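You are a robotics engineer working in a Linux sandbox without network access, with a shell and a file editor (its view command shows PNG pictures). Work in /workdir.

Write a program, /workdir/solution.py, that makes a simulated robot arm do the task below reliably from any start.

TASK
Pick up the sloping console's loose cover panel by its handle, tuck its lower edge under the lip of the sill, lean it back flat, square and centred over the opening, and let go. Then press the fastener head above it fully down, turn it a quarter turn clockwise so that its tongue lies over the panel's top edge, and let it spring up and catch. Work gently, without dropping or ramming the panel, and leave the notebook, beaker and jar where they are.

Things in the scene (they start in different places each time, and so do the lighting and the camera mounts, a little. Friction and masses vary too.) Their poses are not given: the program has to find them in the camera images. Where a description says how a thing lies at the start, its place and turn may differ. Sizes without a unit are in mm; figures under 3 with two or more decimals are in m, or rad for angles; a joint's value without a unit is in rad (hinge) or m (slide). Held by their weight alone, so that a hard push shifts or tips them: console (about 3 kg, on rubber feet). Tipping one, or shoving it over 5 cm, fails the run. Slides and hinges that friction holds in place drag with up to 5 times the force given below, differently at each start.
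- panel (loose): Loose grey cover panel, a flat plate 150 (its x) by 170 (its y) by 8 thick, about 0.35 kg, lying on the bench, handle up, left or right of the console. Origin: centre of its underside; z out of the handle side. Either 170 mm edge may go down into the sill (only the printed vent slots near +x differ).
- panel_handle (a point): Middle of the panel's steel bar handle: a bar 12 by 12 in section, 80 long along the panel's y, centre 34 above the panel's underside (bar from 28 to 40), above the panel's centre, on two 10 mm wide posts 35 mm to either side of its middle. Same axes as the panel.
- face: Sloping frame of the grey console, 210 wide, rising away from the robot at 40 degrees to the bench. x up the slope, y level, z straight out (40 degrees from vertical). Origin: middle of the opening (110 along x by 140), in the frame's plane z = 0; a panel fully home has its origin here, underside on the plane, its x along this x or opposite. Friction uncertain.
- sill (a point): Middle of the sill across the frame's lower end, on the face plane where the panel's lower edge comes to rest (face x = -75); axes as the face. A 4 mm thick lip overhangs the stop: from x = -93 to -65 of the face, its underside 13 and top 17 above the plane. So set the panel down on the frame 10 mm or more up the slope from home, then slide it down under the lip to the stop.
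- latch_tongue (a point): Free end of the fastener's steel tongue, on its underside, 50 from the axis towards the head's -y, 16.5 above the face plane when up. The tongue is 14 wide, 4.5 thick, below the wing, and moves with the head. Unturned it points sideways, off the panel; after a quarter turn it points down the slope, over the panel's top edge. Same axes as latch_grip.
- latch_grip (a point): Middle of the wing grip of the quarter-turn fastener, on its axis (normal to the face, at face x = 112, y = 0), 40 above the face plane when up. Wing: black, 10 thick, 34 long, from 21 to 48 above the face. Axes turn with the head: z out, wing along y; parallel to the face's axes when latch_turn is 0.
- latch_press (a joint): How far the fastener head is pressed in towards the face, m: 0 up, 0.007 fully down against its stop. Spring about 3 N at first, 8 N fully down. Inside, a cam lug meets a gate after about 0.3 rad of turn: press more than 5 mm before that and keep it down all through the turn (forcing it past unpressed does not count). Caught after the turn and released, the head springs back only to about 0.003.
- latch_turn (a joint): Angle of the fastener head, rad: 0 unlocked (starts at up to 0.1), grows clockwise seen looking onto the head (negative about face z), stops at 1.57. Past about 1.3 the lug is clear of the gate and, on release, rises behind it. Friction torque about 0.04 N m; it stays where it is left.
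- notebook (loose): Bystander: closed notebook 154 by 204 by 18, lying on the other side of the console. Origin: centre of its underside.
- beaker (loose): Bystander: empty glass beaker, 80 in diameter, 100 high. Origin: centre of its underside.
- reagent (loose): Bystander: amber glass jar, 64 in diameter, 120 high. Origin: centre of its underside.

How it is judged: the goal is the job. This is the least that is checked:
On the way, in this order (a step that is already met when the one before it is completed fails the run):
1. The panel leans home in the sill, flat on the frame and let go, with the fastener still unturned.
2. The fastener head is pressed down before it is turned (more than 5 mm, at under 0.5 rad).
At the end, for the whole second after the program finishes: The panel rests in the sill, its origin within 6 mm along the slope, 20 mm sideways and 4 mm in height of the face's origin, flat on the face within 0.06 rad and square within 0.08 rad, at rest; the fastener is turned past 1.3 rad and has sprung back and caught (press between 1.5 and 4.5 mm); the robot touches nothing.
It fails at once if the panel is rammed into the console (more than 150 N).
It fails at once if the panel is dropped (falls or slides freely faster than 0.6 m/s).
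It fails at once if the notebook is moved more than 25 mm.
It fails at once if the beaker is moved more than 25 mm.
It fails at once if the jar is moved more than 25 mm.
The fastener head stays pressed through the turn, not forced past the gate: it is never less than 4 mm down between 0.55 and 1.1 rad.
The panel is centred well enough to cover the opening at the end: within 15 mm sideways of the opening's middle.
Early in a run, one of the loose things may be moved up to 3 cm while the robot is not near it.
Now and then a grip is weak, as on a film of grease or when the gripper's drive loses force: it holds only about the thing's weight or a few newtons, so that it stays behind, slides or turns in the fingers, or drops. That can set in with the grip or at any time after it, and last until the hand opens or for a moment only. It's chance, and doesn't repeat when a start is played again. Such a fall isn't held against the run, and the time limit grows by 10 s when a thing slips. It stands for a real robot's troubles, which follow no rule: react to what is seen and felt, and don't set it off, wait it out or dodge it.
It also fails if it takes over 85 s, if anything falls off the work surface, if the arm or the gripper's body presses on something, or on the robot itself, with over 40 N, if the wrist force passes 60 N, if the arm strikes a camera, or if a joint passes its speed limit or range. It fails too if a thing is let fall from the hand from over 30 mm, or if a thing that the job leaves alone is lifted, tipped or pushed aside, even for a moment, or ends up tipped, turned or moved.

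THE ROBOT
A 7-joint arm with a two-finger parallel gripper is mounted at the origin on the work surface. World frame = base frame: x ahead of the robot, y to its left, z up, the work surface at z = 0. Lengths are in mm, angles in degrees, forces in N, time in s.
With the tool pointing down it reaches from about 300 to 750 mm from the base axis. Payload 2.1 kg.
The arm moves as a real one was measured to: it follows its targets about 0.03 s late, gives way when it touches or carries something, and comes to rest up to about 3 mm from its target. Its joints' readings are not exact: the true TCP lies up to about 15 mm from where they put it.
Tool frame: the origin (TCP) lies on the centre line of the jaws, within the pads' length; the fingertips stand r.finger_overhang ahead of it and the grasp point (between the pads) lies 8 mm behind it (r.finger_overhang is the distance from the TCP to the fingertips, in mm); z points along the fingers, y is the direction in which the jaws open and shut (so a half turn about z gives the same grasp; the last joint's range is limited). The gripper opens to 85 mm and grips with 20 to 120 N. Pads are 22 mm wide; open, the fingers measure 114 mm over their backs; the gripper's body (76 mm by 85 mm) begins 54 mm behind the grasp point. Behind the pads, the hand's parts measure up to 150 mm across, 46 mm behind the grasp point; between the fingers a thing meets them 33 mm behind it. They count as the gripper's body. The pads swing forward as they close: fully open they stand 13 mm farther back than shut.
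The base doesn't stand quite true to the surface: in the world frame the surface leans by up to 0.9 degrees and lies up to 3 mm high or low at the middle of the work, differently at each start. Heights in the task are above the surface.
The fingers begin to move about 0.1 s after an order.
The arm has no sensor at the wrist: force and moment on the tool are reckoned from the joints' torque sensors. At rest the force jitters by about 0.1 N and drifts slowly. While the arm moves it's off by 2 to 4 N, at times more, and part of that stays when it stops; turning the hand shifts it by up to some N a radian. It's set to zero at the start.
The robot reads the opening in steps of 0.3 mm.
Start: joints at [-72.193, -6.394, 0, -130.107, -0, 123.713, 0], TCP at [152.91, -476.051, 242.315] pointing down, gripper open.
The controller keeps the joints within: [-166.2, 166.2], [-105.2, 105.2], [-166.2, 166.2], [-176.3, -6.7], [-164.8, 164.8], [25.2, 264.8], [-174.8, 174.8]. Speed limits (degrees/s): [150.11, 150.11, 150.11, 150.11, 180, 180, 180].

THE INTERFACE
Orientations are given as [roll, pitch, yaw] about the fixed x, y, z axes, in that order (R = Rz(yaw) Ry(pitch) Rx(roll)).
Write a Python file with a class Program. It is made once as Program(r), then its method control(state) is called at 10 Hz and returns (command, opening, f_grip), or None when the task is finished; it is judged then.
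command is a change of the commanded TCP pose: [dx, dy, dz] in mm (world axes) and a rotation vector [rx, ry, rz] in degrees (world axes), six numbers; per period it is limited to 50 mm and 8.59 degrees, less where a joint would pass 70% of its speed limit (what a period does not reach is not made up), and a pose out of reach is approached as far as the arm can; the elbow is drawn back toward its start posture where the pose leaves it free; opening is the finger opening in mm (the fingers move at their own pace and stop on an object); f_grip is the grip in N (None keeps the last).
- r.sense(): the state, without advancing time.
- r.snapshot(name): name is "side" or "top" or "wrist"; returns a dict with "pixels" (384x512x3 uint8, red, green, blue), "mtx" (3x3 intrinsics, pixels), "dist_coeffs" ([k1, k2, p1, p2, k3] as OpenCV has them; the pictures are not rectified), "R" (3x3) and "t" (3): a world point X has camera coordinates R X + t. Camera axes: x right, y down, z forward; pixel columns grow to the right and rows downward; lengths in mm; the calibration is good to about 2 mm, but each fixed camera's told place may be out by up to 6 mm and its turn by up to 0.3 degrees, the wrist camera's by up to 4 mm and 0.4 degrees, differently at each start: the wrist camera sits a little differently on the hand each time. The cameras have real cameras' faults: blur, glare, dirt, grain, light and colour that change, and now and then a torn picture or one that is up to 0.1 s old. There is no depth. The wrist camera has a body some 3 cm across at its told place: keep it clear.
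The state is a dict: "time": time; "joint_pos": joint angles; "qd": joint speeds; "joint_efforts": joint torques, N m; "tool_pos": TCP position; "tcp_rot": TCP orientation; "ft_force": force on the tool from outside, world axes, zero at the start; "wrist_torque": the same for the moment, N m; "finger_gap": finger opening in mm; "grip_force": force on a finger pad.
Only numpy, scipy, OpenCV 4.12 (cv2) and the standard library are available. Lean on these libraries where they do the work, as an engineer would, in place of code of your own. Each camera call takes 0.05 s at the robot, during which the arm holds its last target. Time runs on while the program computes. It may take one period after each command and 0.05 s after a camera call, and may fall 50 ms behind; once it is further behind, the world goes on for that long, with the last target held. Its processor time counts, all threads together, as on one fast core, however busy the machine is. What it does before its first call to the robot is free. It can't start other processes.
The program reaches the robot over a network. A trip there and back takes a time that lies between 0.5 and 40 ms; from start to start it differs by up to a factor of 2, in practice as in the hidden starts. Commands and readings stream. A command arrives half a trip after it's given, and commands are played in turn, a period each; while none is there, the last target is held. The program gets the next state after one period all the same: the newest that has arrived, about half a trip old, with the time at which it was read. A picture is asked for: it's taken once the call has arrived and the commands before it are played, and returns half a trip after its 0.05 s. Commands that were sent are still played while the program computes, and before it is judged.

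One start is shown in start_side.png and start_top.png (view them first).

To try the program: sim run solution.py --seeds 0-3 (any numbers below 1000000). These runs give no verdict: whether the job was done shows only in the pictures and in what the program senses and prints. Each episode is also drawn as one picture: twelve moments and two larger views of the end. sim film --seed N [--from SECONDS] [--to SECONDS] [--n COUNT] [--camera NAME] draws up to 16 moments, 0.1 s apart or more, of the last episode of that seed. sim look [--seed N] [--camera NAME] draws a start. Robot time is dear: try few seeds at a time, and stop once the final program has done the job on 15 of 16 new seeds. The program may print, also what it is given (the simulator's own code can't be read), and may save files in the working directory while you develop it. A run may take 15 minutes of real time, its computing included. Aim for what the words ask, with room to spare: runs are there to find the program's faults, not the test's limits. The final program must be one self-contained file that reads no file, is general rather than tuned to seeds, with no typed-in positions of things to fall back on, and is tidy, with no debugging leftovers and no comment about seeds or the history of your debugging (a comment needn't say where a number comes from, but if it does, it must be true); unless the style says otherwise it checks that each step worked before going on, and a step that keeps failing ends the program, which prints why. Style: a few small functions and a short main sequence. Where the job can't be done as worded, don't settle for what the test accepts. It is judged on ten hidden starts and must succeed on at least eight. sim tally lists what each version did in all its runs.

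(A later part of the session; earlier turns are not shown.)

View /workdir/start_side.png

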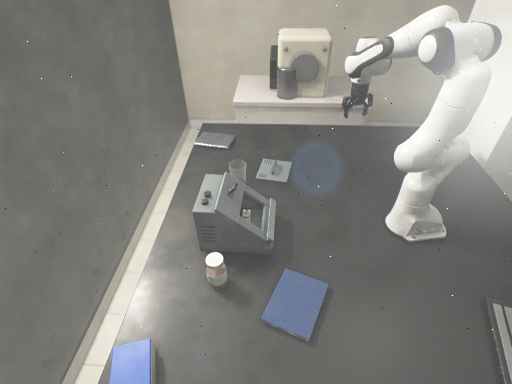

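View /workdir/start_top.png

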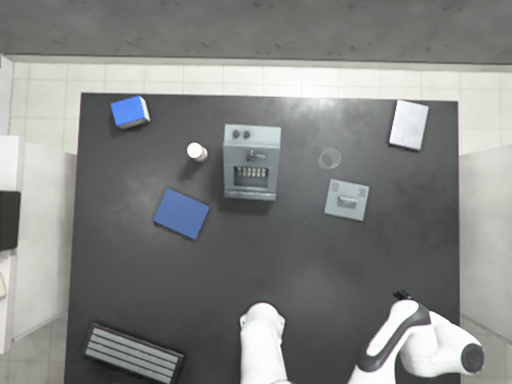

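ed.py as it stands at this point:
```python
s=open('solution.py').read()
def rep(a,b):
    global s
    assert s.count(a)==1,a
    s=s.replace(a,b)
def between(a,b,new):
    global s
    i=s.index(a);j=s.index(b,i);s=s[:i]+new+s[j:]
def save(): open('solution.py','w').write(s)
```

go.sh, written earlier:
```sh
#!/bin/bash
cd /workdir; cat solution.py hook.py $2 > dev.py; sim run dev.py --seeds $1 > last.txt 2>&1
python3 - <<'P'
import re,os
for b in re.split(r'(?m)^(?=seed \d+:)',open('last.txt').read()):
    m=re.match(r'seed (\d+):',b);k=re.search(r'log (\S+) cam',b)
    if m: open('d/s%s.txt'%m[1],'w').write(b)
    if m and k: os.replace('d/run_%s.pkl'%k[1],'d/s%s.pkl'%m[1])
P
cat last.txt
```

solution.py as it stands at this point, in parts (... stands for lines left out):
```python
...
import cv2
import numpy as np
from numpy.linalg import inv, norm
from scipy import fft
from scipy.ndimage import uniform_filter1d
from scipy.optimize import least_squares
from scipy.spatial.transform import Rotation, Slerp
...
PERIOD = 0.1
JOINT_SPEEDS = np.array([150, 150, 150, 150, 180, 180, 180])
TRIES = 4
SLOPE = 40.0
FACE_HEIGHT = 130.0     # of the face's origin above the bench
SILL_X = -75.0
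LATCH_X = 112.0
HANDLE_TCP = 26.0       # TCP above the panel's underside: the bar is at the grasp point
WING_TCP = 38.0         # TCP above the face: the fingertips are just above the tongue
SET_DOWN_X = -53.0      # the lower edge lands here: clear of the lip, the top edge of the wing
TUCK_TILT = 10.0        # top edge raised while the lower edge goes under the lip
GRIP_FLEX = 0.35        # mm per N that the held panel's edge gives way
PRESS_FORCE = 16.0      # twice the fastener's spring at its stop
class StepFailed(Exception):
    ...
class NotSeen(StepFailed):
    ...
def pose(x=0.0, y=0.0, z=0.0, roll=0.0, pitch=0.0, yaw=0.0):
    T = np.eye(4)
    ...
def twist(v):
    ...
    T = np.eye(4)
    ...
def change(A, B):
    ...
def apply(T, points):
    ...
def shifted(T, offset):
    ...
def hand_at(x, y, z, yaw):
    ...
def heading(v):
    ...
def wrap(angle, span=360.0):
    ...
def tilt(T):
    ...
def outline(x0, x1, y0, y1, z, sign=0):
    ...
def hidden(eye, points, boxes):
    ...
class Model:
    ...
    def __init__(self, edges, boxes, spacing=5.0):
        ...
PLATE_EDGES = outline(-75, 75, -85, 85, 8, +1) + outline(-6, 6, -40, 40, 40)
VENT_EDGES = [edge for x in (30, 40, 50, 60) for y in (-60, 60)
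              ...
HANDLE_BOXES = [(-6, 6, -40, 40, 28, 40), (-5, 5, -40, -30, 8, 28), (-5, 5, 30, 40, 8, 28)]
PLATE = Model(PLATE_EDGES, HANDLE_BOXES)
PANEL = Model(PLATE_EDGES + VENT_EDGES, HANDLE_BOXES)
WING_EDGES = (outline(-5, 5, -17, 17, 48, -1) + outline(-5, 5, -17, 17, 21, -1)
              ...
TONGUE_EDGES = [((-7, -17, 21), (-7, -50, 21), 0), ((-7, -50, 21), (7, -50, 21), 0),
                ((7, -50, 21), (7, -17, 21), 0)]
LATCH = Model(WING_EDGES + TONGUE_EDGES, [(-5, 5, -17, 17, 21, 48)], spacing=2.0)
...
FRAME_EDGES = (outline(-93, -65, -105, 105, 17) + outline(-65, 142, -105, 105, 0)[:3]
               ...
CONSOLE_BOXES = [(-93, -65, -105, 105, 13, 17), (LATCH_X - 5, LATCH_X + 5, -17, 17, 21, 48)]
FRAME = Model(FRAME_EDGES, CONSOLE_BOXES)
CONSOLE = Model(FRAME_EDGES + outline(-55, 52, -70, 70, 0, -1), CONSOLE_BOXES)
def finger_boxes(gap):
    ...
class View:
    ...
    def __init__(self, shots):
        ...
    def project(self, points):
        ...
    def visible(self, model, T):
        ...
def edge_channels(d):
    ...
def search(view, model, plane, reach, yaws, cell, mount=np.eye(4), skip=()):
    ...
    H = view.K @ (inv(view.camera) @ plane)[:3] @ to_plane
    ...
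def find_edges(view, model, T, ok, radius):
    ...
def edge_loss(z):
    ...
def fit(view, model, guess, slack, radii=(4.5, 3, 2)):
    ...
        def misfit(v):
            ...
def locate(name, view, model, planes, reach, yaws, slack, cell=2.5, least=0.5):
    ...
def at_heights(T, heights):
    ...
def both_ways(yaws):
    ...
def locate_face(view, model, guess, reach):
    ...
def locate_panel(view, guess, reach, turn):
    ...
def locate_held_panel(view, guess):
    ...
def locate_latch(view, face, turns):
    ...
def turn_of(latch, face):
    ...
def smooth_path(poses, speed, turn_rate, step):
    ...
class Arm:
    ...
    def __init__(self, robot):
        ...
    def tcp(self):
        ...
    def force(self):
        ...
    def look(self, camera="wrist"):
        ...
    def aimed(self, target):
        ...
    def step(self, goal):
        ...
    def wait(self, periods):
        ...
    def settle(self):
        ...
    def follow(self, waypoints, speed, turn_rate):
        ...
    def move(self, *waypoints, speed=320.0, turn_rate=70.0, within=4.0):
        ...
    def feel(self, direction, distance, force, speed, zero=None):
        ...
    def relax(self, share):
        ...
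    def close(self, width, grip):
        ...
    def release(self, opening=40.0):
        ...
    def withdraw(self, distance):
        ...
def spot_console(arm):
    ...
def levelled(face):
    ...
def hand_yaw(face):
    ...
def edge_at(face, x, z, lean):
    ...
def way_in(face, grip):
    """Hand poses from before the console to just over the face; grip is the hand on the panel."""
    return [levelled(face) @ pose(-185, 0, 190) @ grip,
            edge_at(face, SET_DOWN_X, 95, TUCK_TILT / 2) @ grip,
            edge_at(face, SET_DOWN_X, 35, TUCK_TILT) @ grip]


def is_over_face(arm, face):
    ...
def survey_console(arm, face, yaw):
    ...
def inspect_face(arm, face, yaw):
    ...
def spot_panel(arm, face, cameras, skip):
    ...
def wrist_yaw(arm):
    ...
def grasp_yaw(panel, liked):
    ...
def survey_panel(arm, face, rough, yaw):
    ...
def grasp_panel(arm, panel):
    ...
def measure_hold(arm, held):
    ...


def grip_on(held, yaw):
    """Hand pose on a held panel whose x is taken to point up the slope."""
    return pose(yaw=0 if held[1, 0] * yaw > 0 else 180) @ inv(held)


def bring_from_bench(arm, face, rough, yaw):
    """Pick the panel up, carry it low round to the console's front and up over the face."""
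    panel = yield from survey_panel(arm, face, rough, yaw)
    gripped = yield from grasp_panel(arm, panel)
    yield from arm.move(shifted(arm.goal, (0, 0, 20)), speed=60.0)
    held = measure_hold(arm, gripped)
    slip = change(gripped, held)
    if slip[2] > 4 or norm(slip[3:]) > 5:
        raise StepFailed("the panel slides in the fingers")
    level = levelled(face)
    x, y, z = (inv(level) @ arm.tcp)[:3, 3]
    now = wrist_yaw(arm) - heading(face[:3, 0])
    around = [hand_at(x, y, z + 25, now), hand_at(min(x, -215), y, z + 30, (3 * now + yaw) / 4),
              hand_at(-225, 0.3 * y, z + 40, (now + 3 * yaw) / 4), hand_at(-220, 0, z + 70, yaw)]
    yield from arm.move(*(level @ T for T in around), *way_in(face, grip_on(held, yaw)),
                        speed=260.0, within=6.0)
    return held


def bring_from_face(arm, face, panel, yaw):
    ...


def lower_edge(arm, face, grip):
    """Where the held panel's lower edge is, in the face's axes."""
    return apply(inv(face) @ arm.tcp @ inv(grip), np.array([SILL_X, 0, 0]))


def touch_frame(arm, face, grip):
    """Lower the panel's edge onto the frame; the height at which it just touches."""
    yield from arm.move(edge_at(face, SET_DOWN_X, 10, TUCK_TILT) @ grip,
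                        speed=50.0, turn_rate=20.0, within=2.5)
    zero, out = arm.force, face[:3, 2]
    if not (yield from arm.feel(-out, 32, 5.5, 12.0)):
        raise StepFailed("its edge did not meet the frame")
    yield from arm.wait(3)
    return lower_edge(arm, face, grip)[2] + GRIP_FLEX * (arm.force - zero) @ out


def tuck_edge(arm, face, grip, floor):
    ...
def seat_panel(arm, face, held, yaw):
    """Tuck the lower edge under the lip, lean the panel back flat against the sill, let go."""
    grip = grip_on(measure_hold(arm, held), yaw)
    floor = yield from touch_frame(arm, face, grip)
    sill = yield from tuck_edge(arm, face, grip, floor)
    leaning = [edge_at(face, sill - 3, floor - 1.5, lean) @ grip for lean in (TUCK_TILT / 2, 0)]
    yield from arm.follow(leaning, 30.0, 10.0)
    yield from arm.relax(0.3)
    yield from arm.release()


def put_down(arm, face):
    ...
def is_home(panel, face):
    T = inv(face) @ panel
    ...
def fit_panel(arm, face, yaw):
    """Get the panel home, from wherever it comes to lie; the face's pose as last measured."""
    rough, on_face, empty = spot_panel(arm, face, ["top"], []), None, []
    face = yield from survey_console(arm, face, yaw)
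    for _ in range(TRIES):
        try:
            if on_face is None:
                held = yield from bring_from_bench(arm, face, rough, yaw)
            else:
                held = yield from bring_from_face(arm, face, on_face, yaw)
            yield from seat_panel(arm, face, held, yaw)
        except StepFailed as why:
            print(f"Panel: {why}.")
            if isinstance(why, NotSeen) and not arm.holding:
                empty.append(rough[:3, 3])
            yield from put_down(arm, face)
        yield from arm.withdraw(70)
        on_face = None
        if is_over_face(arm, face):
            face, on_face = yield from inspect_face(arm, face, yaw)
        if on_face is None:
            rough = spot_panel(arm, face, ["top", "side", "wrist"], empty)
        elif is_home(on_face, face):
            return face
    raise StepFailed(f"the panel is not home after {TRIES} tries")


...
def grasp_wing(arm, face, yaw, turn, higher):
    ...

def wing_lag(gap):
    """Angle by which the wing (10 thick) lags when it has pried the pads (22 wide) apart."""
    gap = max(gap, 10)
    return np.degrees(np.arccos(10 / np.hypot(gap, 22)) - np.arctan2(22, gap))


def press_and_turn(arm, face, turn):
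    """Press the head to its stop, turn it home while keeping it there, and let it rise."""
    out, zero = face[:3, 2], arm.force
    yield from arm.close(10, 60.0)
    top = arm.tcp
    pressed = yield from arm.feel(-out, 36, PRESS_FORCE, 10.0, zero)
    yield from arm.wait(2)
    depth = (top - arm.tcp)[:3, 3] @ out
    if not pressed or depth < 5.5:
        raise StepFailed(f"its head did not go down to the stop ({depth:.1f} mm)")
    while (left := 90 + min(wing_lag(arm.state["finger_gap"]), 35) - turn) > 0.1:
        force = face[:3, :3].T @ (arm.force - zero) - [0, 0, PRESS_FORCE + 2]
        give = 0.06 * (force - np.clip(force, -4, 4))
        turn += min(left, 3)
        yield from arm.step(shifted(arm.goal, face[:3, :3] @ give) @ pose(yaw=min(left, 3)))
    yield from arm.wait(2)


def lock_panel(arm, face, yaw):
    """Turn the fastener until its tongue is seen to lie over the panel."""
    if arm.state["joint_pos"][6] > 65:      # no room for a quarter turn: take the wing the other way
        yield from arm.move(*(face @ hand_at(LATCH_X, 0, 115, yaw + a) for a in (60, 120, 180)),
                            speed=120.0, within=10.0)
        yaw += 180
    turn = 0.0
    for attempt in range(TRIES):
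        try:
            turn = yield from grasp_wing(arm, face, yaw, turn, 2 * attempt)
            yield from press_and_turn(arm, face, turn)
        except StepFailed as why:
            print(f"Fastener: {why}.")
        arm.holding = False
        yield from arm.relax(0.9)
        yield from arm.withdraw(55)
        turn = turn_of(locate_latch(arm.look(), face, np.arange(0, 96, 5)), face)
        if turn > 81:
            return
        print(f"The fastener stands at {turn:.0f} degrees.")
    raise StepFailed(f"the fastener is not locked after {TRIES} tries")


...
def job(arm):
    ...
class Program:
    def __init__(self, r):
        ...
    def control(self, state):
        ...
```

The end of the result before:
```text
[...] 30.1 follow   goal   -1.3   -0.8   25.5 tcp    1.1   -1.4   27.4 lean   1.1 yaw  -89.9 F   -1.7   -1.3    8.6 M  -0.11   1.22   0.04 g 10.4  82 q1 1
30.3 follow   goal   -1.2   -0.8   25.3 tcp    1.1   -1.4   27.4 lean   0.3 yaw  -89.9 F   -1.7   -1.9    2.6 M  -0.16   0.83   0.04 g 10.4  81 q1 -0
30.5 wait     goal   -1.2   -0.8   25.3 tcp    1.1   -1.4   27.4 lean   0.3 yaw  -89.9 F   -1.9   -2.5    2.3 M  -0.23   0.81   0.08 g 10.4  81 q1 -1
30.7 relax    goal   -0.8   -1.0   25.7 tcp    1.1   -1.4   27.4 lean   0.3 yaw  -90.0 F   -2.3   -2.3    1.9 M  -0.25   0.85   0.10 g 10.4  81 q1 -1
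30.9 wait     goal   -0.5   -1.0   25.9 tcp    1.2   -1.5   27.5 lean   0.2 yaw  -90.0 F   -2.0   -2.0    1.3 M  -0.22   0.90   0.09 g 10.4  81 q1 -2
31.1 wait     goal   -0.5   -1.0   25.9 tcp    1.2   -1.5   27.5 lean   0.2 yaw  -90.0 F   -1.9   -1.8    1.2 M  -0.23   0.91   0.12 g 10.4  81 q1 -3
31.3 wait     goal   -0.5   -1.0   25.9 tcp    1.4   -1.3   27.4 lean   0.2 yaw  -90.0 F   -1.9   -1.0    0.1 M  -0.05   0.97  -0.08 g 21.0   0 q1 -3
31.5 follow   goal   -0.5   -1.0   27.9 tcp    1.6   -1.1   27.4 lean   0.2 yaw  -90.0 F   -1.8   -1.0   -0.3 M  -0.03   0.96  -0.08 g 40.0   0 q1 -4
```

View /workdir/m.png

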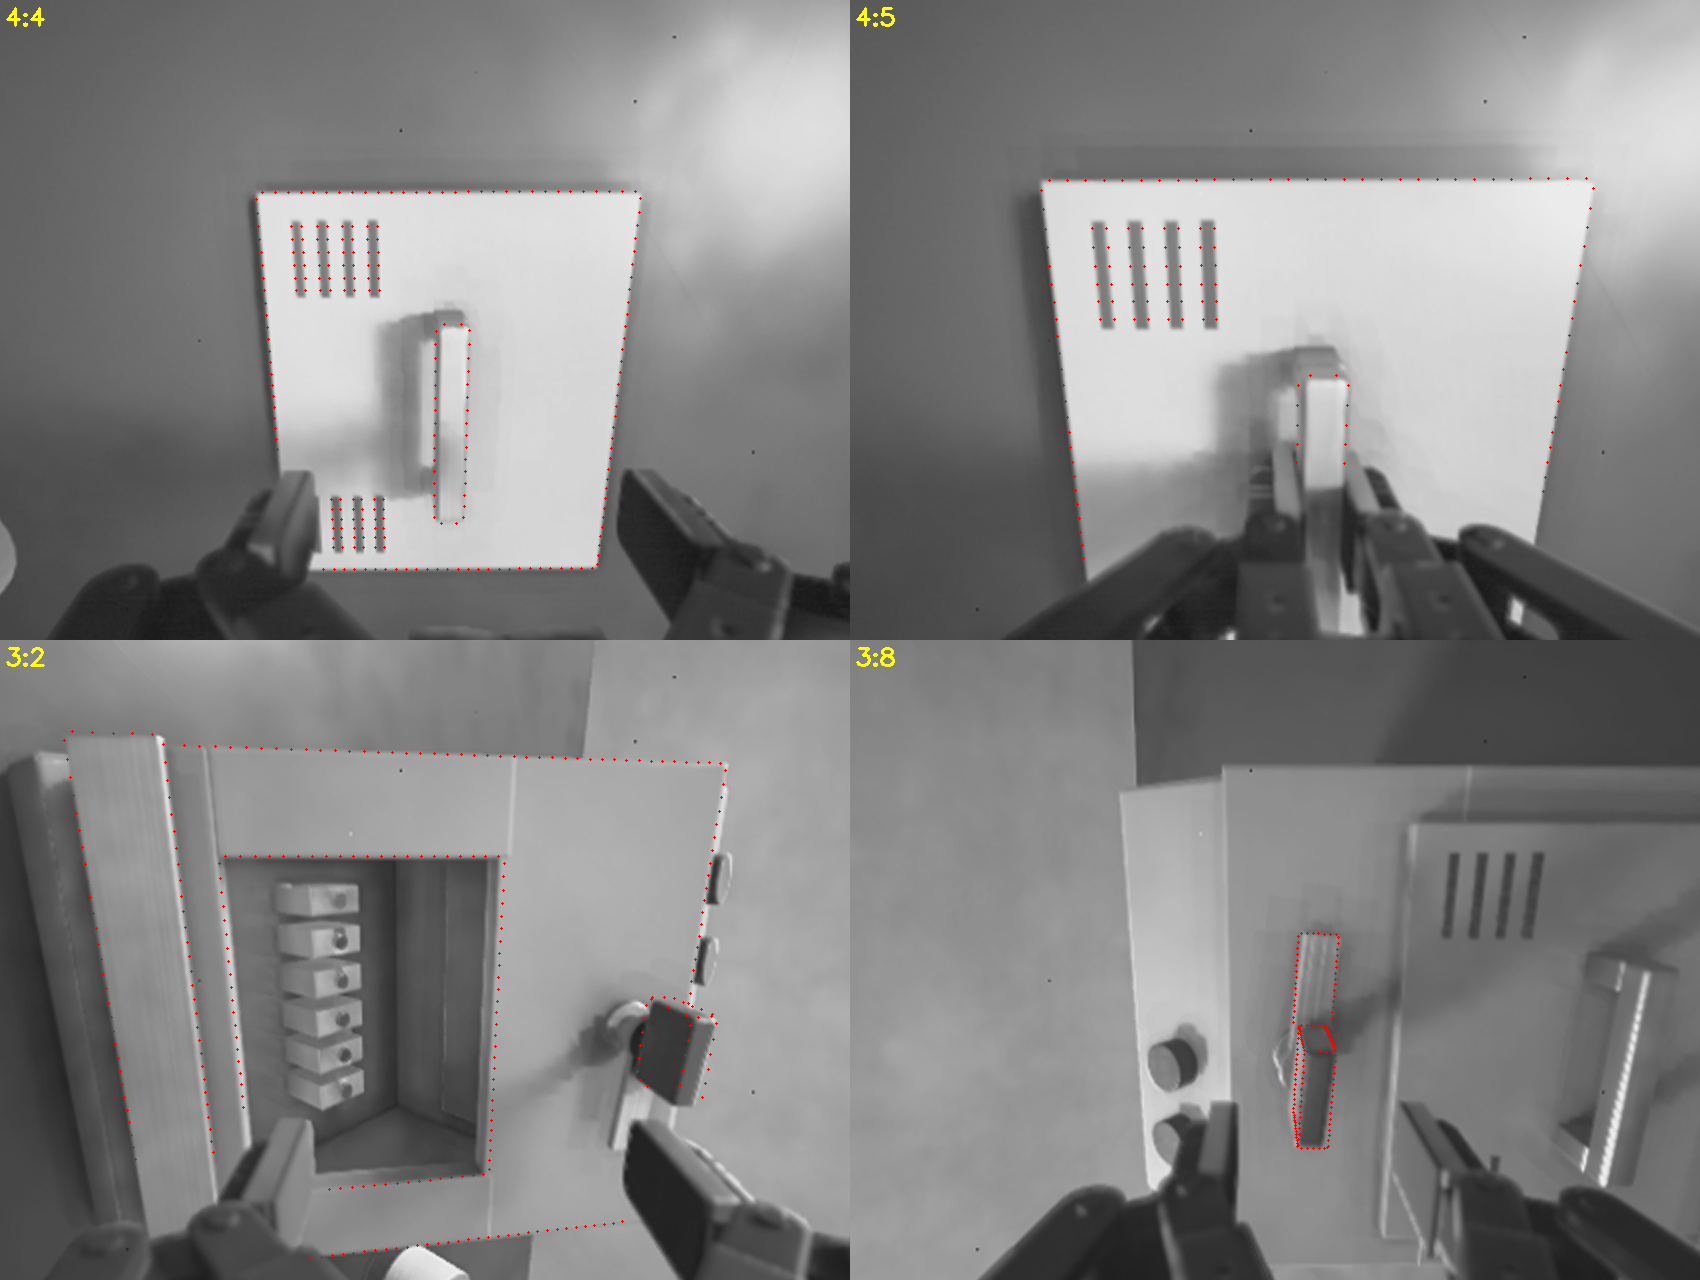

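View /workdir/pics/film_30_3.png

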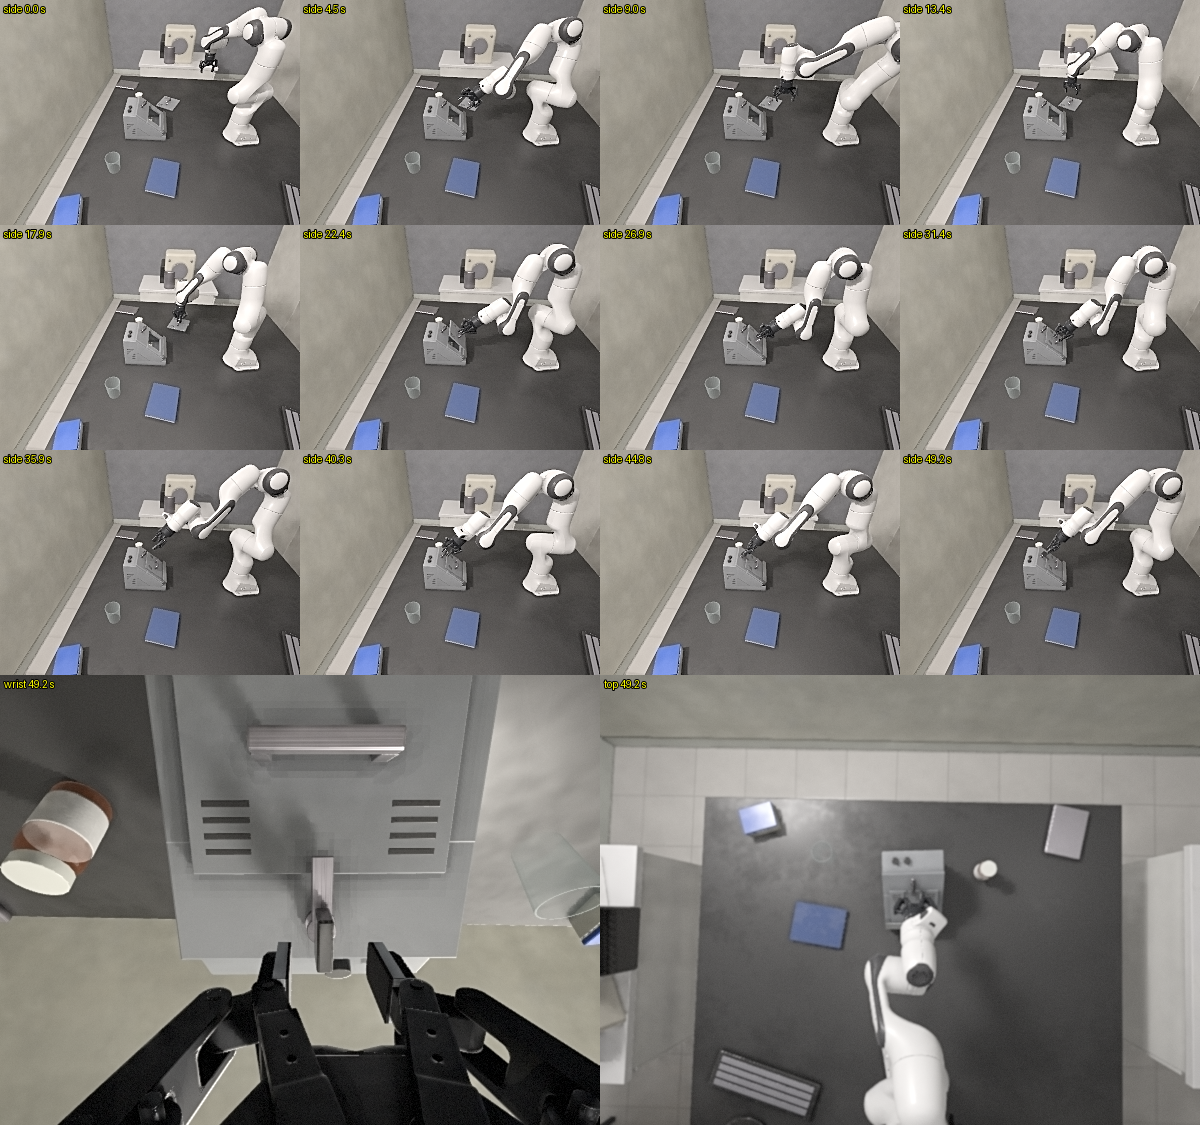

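```bash
cd /workdir; python3 - <<'E'
from ed import *
rep("SET_DOWN_X, 95, TUCK_TILT / 2","SET_DOWN_X, 80, TUCK_TILT / 2")
rep("slip[2] > 4 or","slip[2] > 5 or")
save()
E
cat > inj.py <<'E'
_P2=Program
class Program(_P2):
    t0=None;fired=None
    def control(s,st):
        c=_P2.control(s,st)
        if c is None: return c
        names=_L['ticks'][-1][2];case={-3:'A',15:'B',-16:'C',30:'D'}.get(int(_L['shots'][0][0]['t'][0]),'A')
        T=s.arm.tcp;go=False
        if 'bring_from_bench' in names and s.arm.holding:
            s.t0=s.t0 or st['time']
            go=(case=='A' and st['time']>s.t0+2.4) or (case=='C' and 'follow' in names and T[2,2]>-0.72)
        if case=='B' and 'touch_frame' in names: go=True
        if case=='D' and names[-2:]==['press_and_turn','step']:
            s.t0=s.t0 or st['time']
            if st['time']>s.t0+.8 and (s.fired is None or st['time']<s.fired+5):
                if s.fired is None: s.fired=st['time'];print('INJECT D')
        if case=='D': return (c[0],17,c[2]) if s.fired and st['time']<s.fired+5 and c[1]==0 else c
        if go and s.fired is None: s.fired=st['time'];print('INJECT',case,st['time'],T[:3,3])
        if s.fired and st['time']<s.fired+.3: return c[0],22,c[2]
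        return c
E
./go.sh 6-9 inj.py
```

```text
seed 6: ran (57.54 s, 0.96 s of it while the program computed)
  peaks (forces smoothed over 0.04 s; joint_speed as a share of its limit): {'wrist_N': 26.13, 'joint_speed': 0.75}
  printed:
    0.0 survey_console q [ -72   -6    0 -130    0  124    0]
       5.0 CONSOLE k 2 0.69 [614.3  30.  133.7  -0.1 -39.9  -3. ] 
    5.0 survey_panel q [ -85   -8   91 -157    4  204  -82]
       9.7 PANEL k 3 0.91 [510.9 363.6  14.8   0.2  -0.7 -12.2] 
       11.9 PANEL k 4 0.96 [509.6 363.5  14.2   0.9   0.3 -12. ] 
    11.9 grasp_panel q [  24   25   12 -109   -7  134  -38]
    14.8 bring_from_bench q [  31   31    4 -111   -2  142  -42]
       15.8 PANEL k 5 0.92 [510.5 363.5  31.6   0.9   0.5 -12.1] in hand [  0.6  -0.4  27.  180.   -0.3  90. ]
    INJECT A 17.2667 [405.2 239.9  94.6]
    Panel: it slipped out of the fingers.
    17.9 put_down q [  21   -9   -9 -155   -2  146  -72]
    18.8 withdraw q [  18  -10   -7 -155   -2  145  -74]
    20.3 survey_panel q [  15  -19   -4 -151   -2  132  -74]
       22.9 PANEL k 9 0.95 [399.2 175.5  13.7  -0.   -1.   -6.2] 
       24.7 PANEL k 10 0.96 [398.1 175.4  13.    0.7   0.2  -6.1] 
    24.7 grasp_panel q [  21   -3    3 -149    0  147  -60]
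    27.6 bring_from_bench q [  22    8    1 -150    2  158  -62]
       28.6 PANEL k 11 0.83 [398.4 175.3  30.4   0.6   0.4  -6.1] in hand [  0.5  -0.5  26.8 179.9  -0.3  90. ]
       33.2 PANEL k 12 0.78 [599.8  31.4 182.3   0.1 -49.5  -3.1] in hand [  1.4  -0.5  27.3 179.9  -0.5  90.2]
    33.2 touch_frame q [-102  -19  102 -154  -18  211  -58]
        touch_frame ->-0.4
    36.2 tuck_edge q [-114  -32  110 -148  -29  217  -42]
        tuck_edge ->-78.5
    40.3 seat_panel q [-111  -35  108 -152  -26  222  -41]
    42.9 withdraw q [-121  -21  116 -144  -43  202  -37]
    44.2 inspect_face q [ -66  -11   62 -154  -38  193  -47]
       HOME [-0.5 -1.6 -1.4 -0.5  0.   0.2] True
       45.4 FRAME k 13 0.77 [616.6  30.4 137.7   0.5 -40.4  -3.3] 
       45.4 PANEL k 13 0.87 [617.   28.8 136.3  -0.1 -40.3  -3.1] 
    45.4 grasp_wing q [ -16   -9   16 -148  -25  180  -61]
       47.1 LATCH k 14 0.74 [701.1  25.  209.5   0.8 -40.4  -3.7] 
       LATCH [110.9  -0.5  -0.1   0.    0.   -0.3]
    48.7 press_and_turn q [  -3    9    1 -130  -34  179  -54]
    53.9 lock_panel q [  27   11  -24 -131    4  181    4]
    54.6 withdraw q [  27   11  -25 -131    0  181    7]
       LATCH [111.6   0.9  -0.1   0.    0.  -88.8]
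    Done: the panel is home and the fastener is locked.
       56.0 LATCH k 15 0.62 [701.7  26.4 210.   40.4  -0.4 -92. ] 
    log -30_5984 cam [-0.7  0.7  0. ]
seed 7: ran (63.97 s, 0.71 s of it while the program computed)
  peaks (forces smoothed over 0.04 s; joint_speed as a share of its limit): {'wrist_N': 20.1, 'joint_speed': 0.76}
  printed:
    0.0 survey_console q [ -72   -6    0 -130    0  124    0]
       6.2 CONSOLE k 2 0.56 [653.4  58.9 132.   -0.3 -39.5  -7.6] 
    6.2 survey_panel q [ -93  -30   95 -151  -25  206  -37]
       11.8 PANEL k 3 0.92 [ 515.9 -303.5    5.2   -0.5   -1.1   25.9] 
       13.7 PANEL k 4 0.95 [ 515.  -302.5    5.3   -0.2   -1.2   26. ] 
    13.7 grasp_panel q [ -34   21    3 -117   -2  138 -145]
    16.6 bring_from_bench q [ -33   28    2 -118    0  147 -147]
    Panel: the panel slides in the fingers.
       17.6 PANEL k 5 0.98 [ 515.7 -302.     5.3   -0.3   -1.1   26.2] in hand [   2.1    0.9   44.9 -180.    -0.1   89.7]
    17.6 put_down q [ -32   26    2 -118    0  145 -147]
    20.1 withdraw q [ -32   29    1 -118    1  148 -147]
    21.5 survey_panel q [ -32   21    1 -118    1  140 -148]
       24.2 PANEL k 9 0.91 [ 516.4 -303.8    5.3   -0.5   -1.1   26.2] 
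       26.2 PANEL k 10 0.94 [ 515.2 -302.7    5.3   -0.3   -1.2   26.2] 
    26.2 grasp_panel q [ -34   21    4 -117   -2  138 -145]
    29.1 bring_from_bench q [ -33   28    2 -118    0  147 -147]
       30.1 PANEL k 11 0.95 [ 515.5 -302.6   22.    -0.2   -1.2   26.4] in hand [   1.2    0.9   26.8 -180.    -0.    89.8]
       35.7 PANEL k 12 0.72 [638.6  62.6 183.1  -0.  -49.5  -7.6] in hand [   2.7    0.8   26.4 -179.7    0.    89.8]
    35.7 touch_frame q [ -16    7   18 -130 -122  169   37]
    INJECT B 35.725 [617.8  62.8 199.7]
        touch_frame ->12.1
    38.6 tuck_edge q [ -14   11   17 -127 -125  167   40]
    The panel's edge stopped 17 mm before the sill.
    The panel's edge stopped 18 mm before the sill.
    The panel's edge stopped 17 mm before the sill.
    Panel: its edge does not go in to the sill.
    47.7 put_down q [ -14   10   17 -128 -127  166   42]
    48.9 withdraw q [ -14   11   17 -128 -127  166   43]
    50.4 inspect_face q [ -11   -2   14 -138 -119  170   37]
       HOME [ 1.4  1.2 -1.1 -0.   0.3 -0.1] True
       51.7 FRAME k 13 0.70 [653.6  58.8 138.5   0.2 -40.1  -8.1] 
       51.7 PANEL k 13 0.85 [655.6  59.7 138.5   0.3 -39.8  -8.3] 
    51.7 grasp_wing q [  -6   -1    9 -137  -51  171  -32]
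       53.4 LATCH k 14 0.49 [738.3  44.7 210.7  -1.3 -40.1  -5.8] 
       LATCH [112.2  -2.   -0.1   0.   -0.    1.8]
    55.0 press_and_turn q [   5   14   -4 -121  -42  172  -43]
    60.2 lock_panel q [  33   17  -30 -122   -9  176   24]
    60.9 withdraw q [  33   17  -31 -122  -11  176   26]
       LATCH [108.1  -4.9   0.   -0.    0.  -86. ]
    Done: the panel is home and the fastener is locked.
       62.4 LATCH k 15 0.61 [734.7  42.3 208.1  40.1  -2.4 -94.9] 
    log 153_5938 cam [-1.2 -0.8  0. ]
seed 8: ran (65.95 s, 1.32 s of it while the program computed)
  peaks (forces smoothed over 0.04 s; joint_speed as a share of its limit): {'wrist_N': 23.68, 'joint_speed': 0.75}
  printed:
    0.0 survey_console q [ -72   -6    0 -130    0  124    0]
       5.2 CONSOLE k 2 0.68 [623.9  23.8 131.1  -0.3 -40.1   9.5] 
    5.2 survey_panel q [   5    2    0 -133  147  174  -60]
       11.0 PANEL k 3 0.93 [529.4 360.5   8.8   0.5  -1.1  -6.2] 
       13.1 PANEL k 4 0.93 [527.  361.1   8.4   0.1  -0.5  -6.3] 
    13.1 grasp_panel q [  35   27   -1 -107    1  133  130]
    16.0 bring_from_bench q [  35   34   -1 -107    0  141  131]
       17.0 PANEL k 5 0.94 [527.8 361.9  24.9   0.7  -0.3  -6.2] in hand [   0.9    0.9   27.1 -179.3   -0.2  -90.1]
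    INJECT C 21.1 [567.7  18.7 215.2]
    Panel: it slipped out of the fingers.
    21.8 put_down q [  96  -11  -94 -154    7  201   71]
    22.0 withdraw q [  96  -11  -94 -154    8  201   69]
    24.8 inspect_face q [  50  -15  -50 -163    5  203   71]
       25.8 FRAME k 6 0.84 [627.4  26.7 133.6  -0.6 -40.2   9.7] 
       25.8 PANEL k 6 0.47 [ 632.3   46.2  148.4    1.5   36.  -169.8] 
    25.8 survey_panel q [  42   -9  -39 -148    8  181   73]
       30.4 PANEL k 10 0.92 [352.8 -25.9   6.9  -0.   -1.   -0.4] 
       32.2 PANEL k 11 0.92 [350.7 -25.7   6.6  -0.6  -0.6  -0.4] 
    32.2 grasp_panel q [  -2  -15   -3 -164   -1  149   87]
    35.2 bring_from_bench q [  -3   -1   -1 -165   -3  165   89]
       36.2 PANEL k 12 0.96 [350.7 -24.9  24.   -0.   -0.4  -0.4] in hand [   0.2    1.    27.2 -179.3   -0.1  -90. ]
       40.5 PANEL k 13 0.78 [612.5  23.5 182.   -0.8 -50.5   9.9] in hand [   0.6    1.1   27.4 -179.1    0.2  -90.1]
    40.5 touch_frame q [ 112  -20 -106 -152   20  211   54]
        touch_frame ->-3.6
    44.0 tuck_edge q [ 122  -33 -112 -144   32  216   37]
        tuck_edge ->-80.9
    48.2 seat_panel q [ 119  -36 -110 -149   28  222   38]
    50.8 withdraw q [ 133  -23 -121 -140   49  202   30]
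    52.3 inspect_face q [  80   -9  -71 -152   38  192   47]
       HOME [-0.9  0.3 -1.5  0.1 -0.  -0.1] True
       53.7 FRAME k 14 0.80 [627.6  26.1 134.2  -0.9 -40.5   9.9] 
       53.7 PANEL k 14 0.90 [627.8  26.4 132.4  -0.7 -40.5   9.7] 
    53.7 grasp_wing q [  28   -7  -23 -147   25  180   60]
       55.4 LATCH k 15 0.58 [710.5  38.9 205.8  -0.7 -40.5   9.5] 
       LATCH [110.3  -1.5  -0.   -0.   -0.   -0.2]
    57.1 press_and_turn q [   9   11   -2 -127   38  178   50]
    62.3 lock_panel q [   6   12    2 -127   36  179  142]
    63.0 withdraw q [   2   12    5 -127   32  179  145]
       LATCH [108.6   1.3  -0.   -0.   -0.  -90.3]
    Done: the panel is home and the fastener is locked.
       64.4 LATCH k 16 0.56 [708.8  41.5 204.6  40.5  -0.5 -81. ] 
    log -164_5916 cam [-1.5 -1.2  0. ]
seed 9: ran (46.41 s, 0.66 s of it while the program computed)
  peaks (forces smoothed over 0.04 s; joint_speed as a share of its limit): {'wrist_N': 22.73, 'joint_speed': 0.76}
  printed:
    0.0 survey_console q [ -72   -6    0 -130    0  124    0]
       5.3 CONSOLE k 2 0.60 [597.2 -39.8 130.9  -2.2 -39.9  10.1] 
    5.3 survey_panel q [  -6   -2    5 -139  139  172  -53]
       10.3 PANEL k 3 0.92 [522.2 410.7   6.6  -0.2  -0.3  33.3] 
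       12.3 PANEL k 4 0.96 [523.3 411.    6.9  -0.1  -0.1  33.4] 
    12.3 grasp_panel q [  39   31   -1 -100    0  131   95]
    15.2 bring_from_bench q [  39   37   -1 -101    0  138   95]
       16.2 PANEL k 5 0.93 [523.8 411.8  23.    0.2  -0.1  33.4] in hand [  -1.1   -1.9   26.9 -179.7    0.   -90.1]
       22.2 PANEL k 6 0.96 [581.7 -40.4 180.1  -2.5 -50.3  10.5] in hand [  -1.9   -1.3   26.8 -179.8    0.4  -89.9]
    22.2 touch_frame q [  90  -22  -96 -158    9  209   54]
        touch_frame ->-0.5
    25.1 tuck_edge q [ 104  -31 -106 -152   21  213   39]
        tuck_edge ->-75.4
    28.9 seat_panel q [ 101  -36 -105 -155   20  217   36]
    31.4 withdraw q [ 111  -20 -111 -148   34  199   37]
    32.8 inspect_face q [  56  -14  -58 -157   28  190   46]
       HOME [-0.1 -2.2 -0.6  0.5 -0.1  0. ] True
       33.9 FRAME k 7 0.66 [600.  -38.6 134.8  -1.  -40.3   9.8] 
       33.9 PANEL k 7 0.96 [600.6 -40.8 134.2  -0.6 -40.4   9.9] 
    33.9 grasp_wing q [  28  -13  -31 -151   22  180   55]
       35.6 LATCH k 8 0.76 [683.3 -25.1 206.2   2.3 -40.3   4.6] 
       LATCH [110.6  -0.9  -0.1   0.    0.   -3.9]
    37.2 press_and_turn q [  19    7  -17 -129   61  173   29]
    INJECT D
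    42.9 lock_panel q [  -1   10    4 -128   59  176  132]
    43.6 withdraw q [  -4    9    6 -129   56  176  134]
       LATCH [108.7  -3.4  -0.1   0.   -0.  -89. ]
    Done: the panel is home and the fastener is locked.
       44.9 LATCH k 9 0.46 [682.3 -27.9 205.1  40.3  -1.4 -80.1] 
    log 305_6046 cam [0.6 0.8 0. ]
seed 6 drawn, picture: /workdir/pics/film_34_6.png
seed 7 drawn, picture: /workdir/pics/film_34_7.png
seed 8 drawn, picture: /workdir/pics/film_34_8.png
seed 9 drawn, picture: /workdir/pics/film_34_9.png
4 run
```

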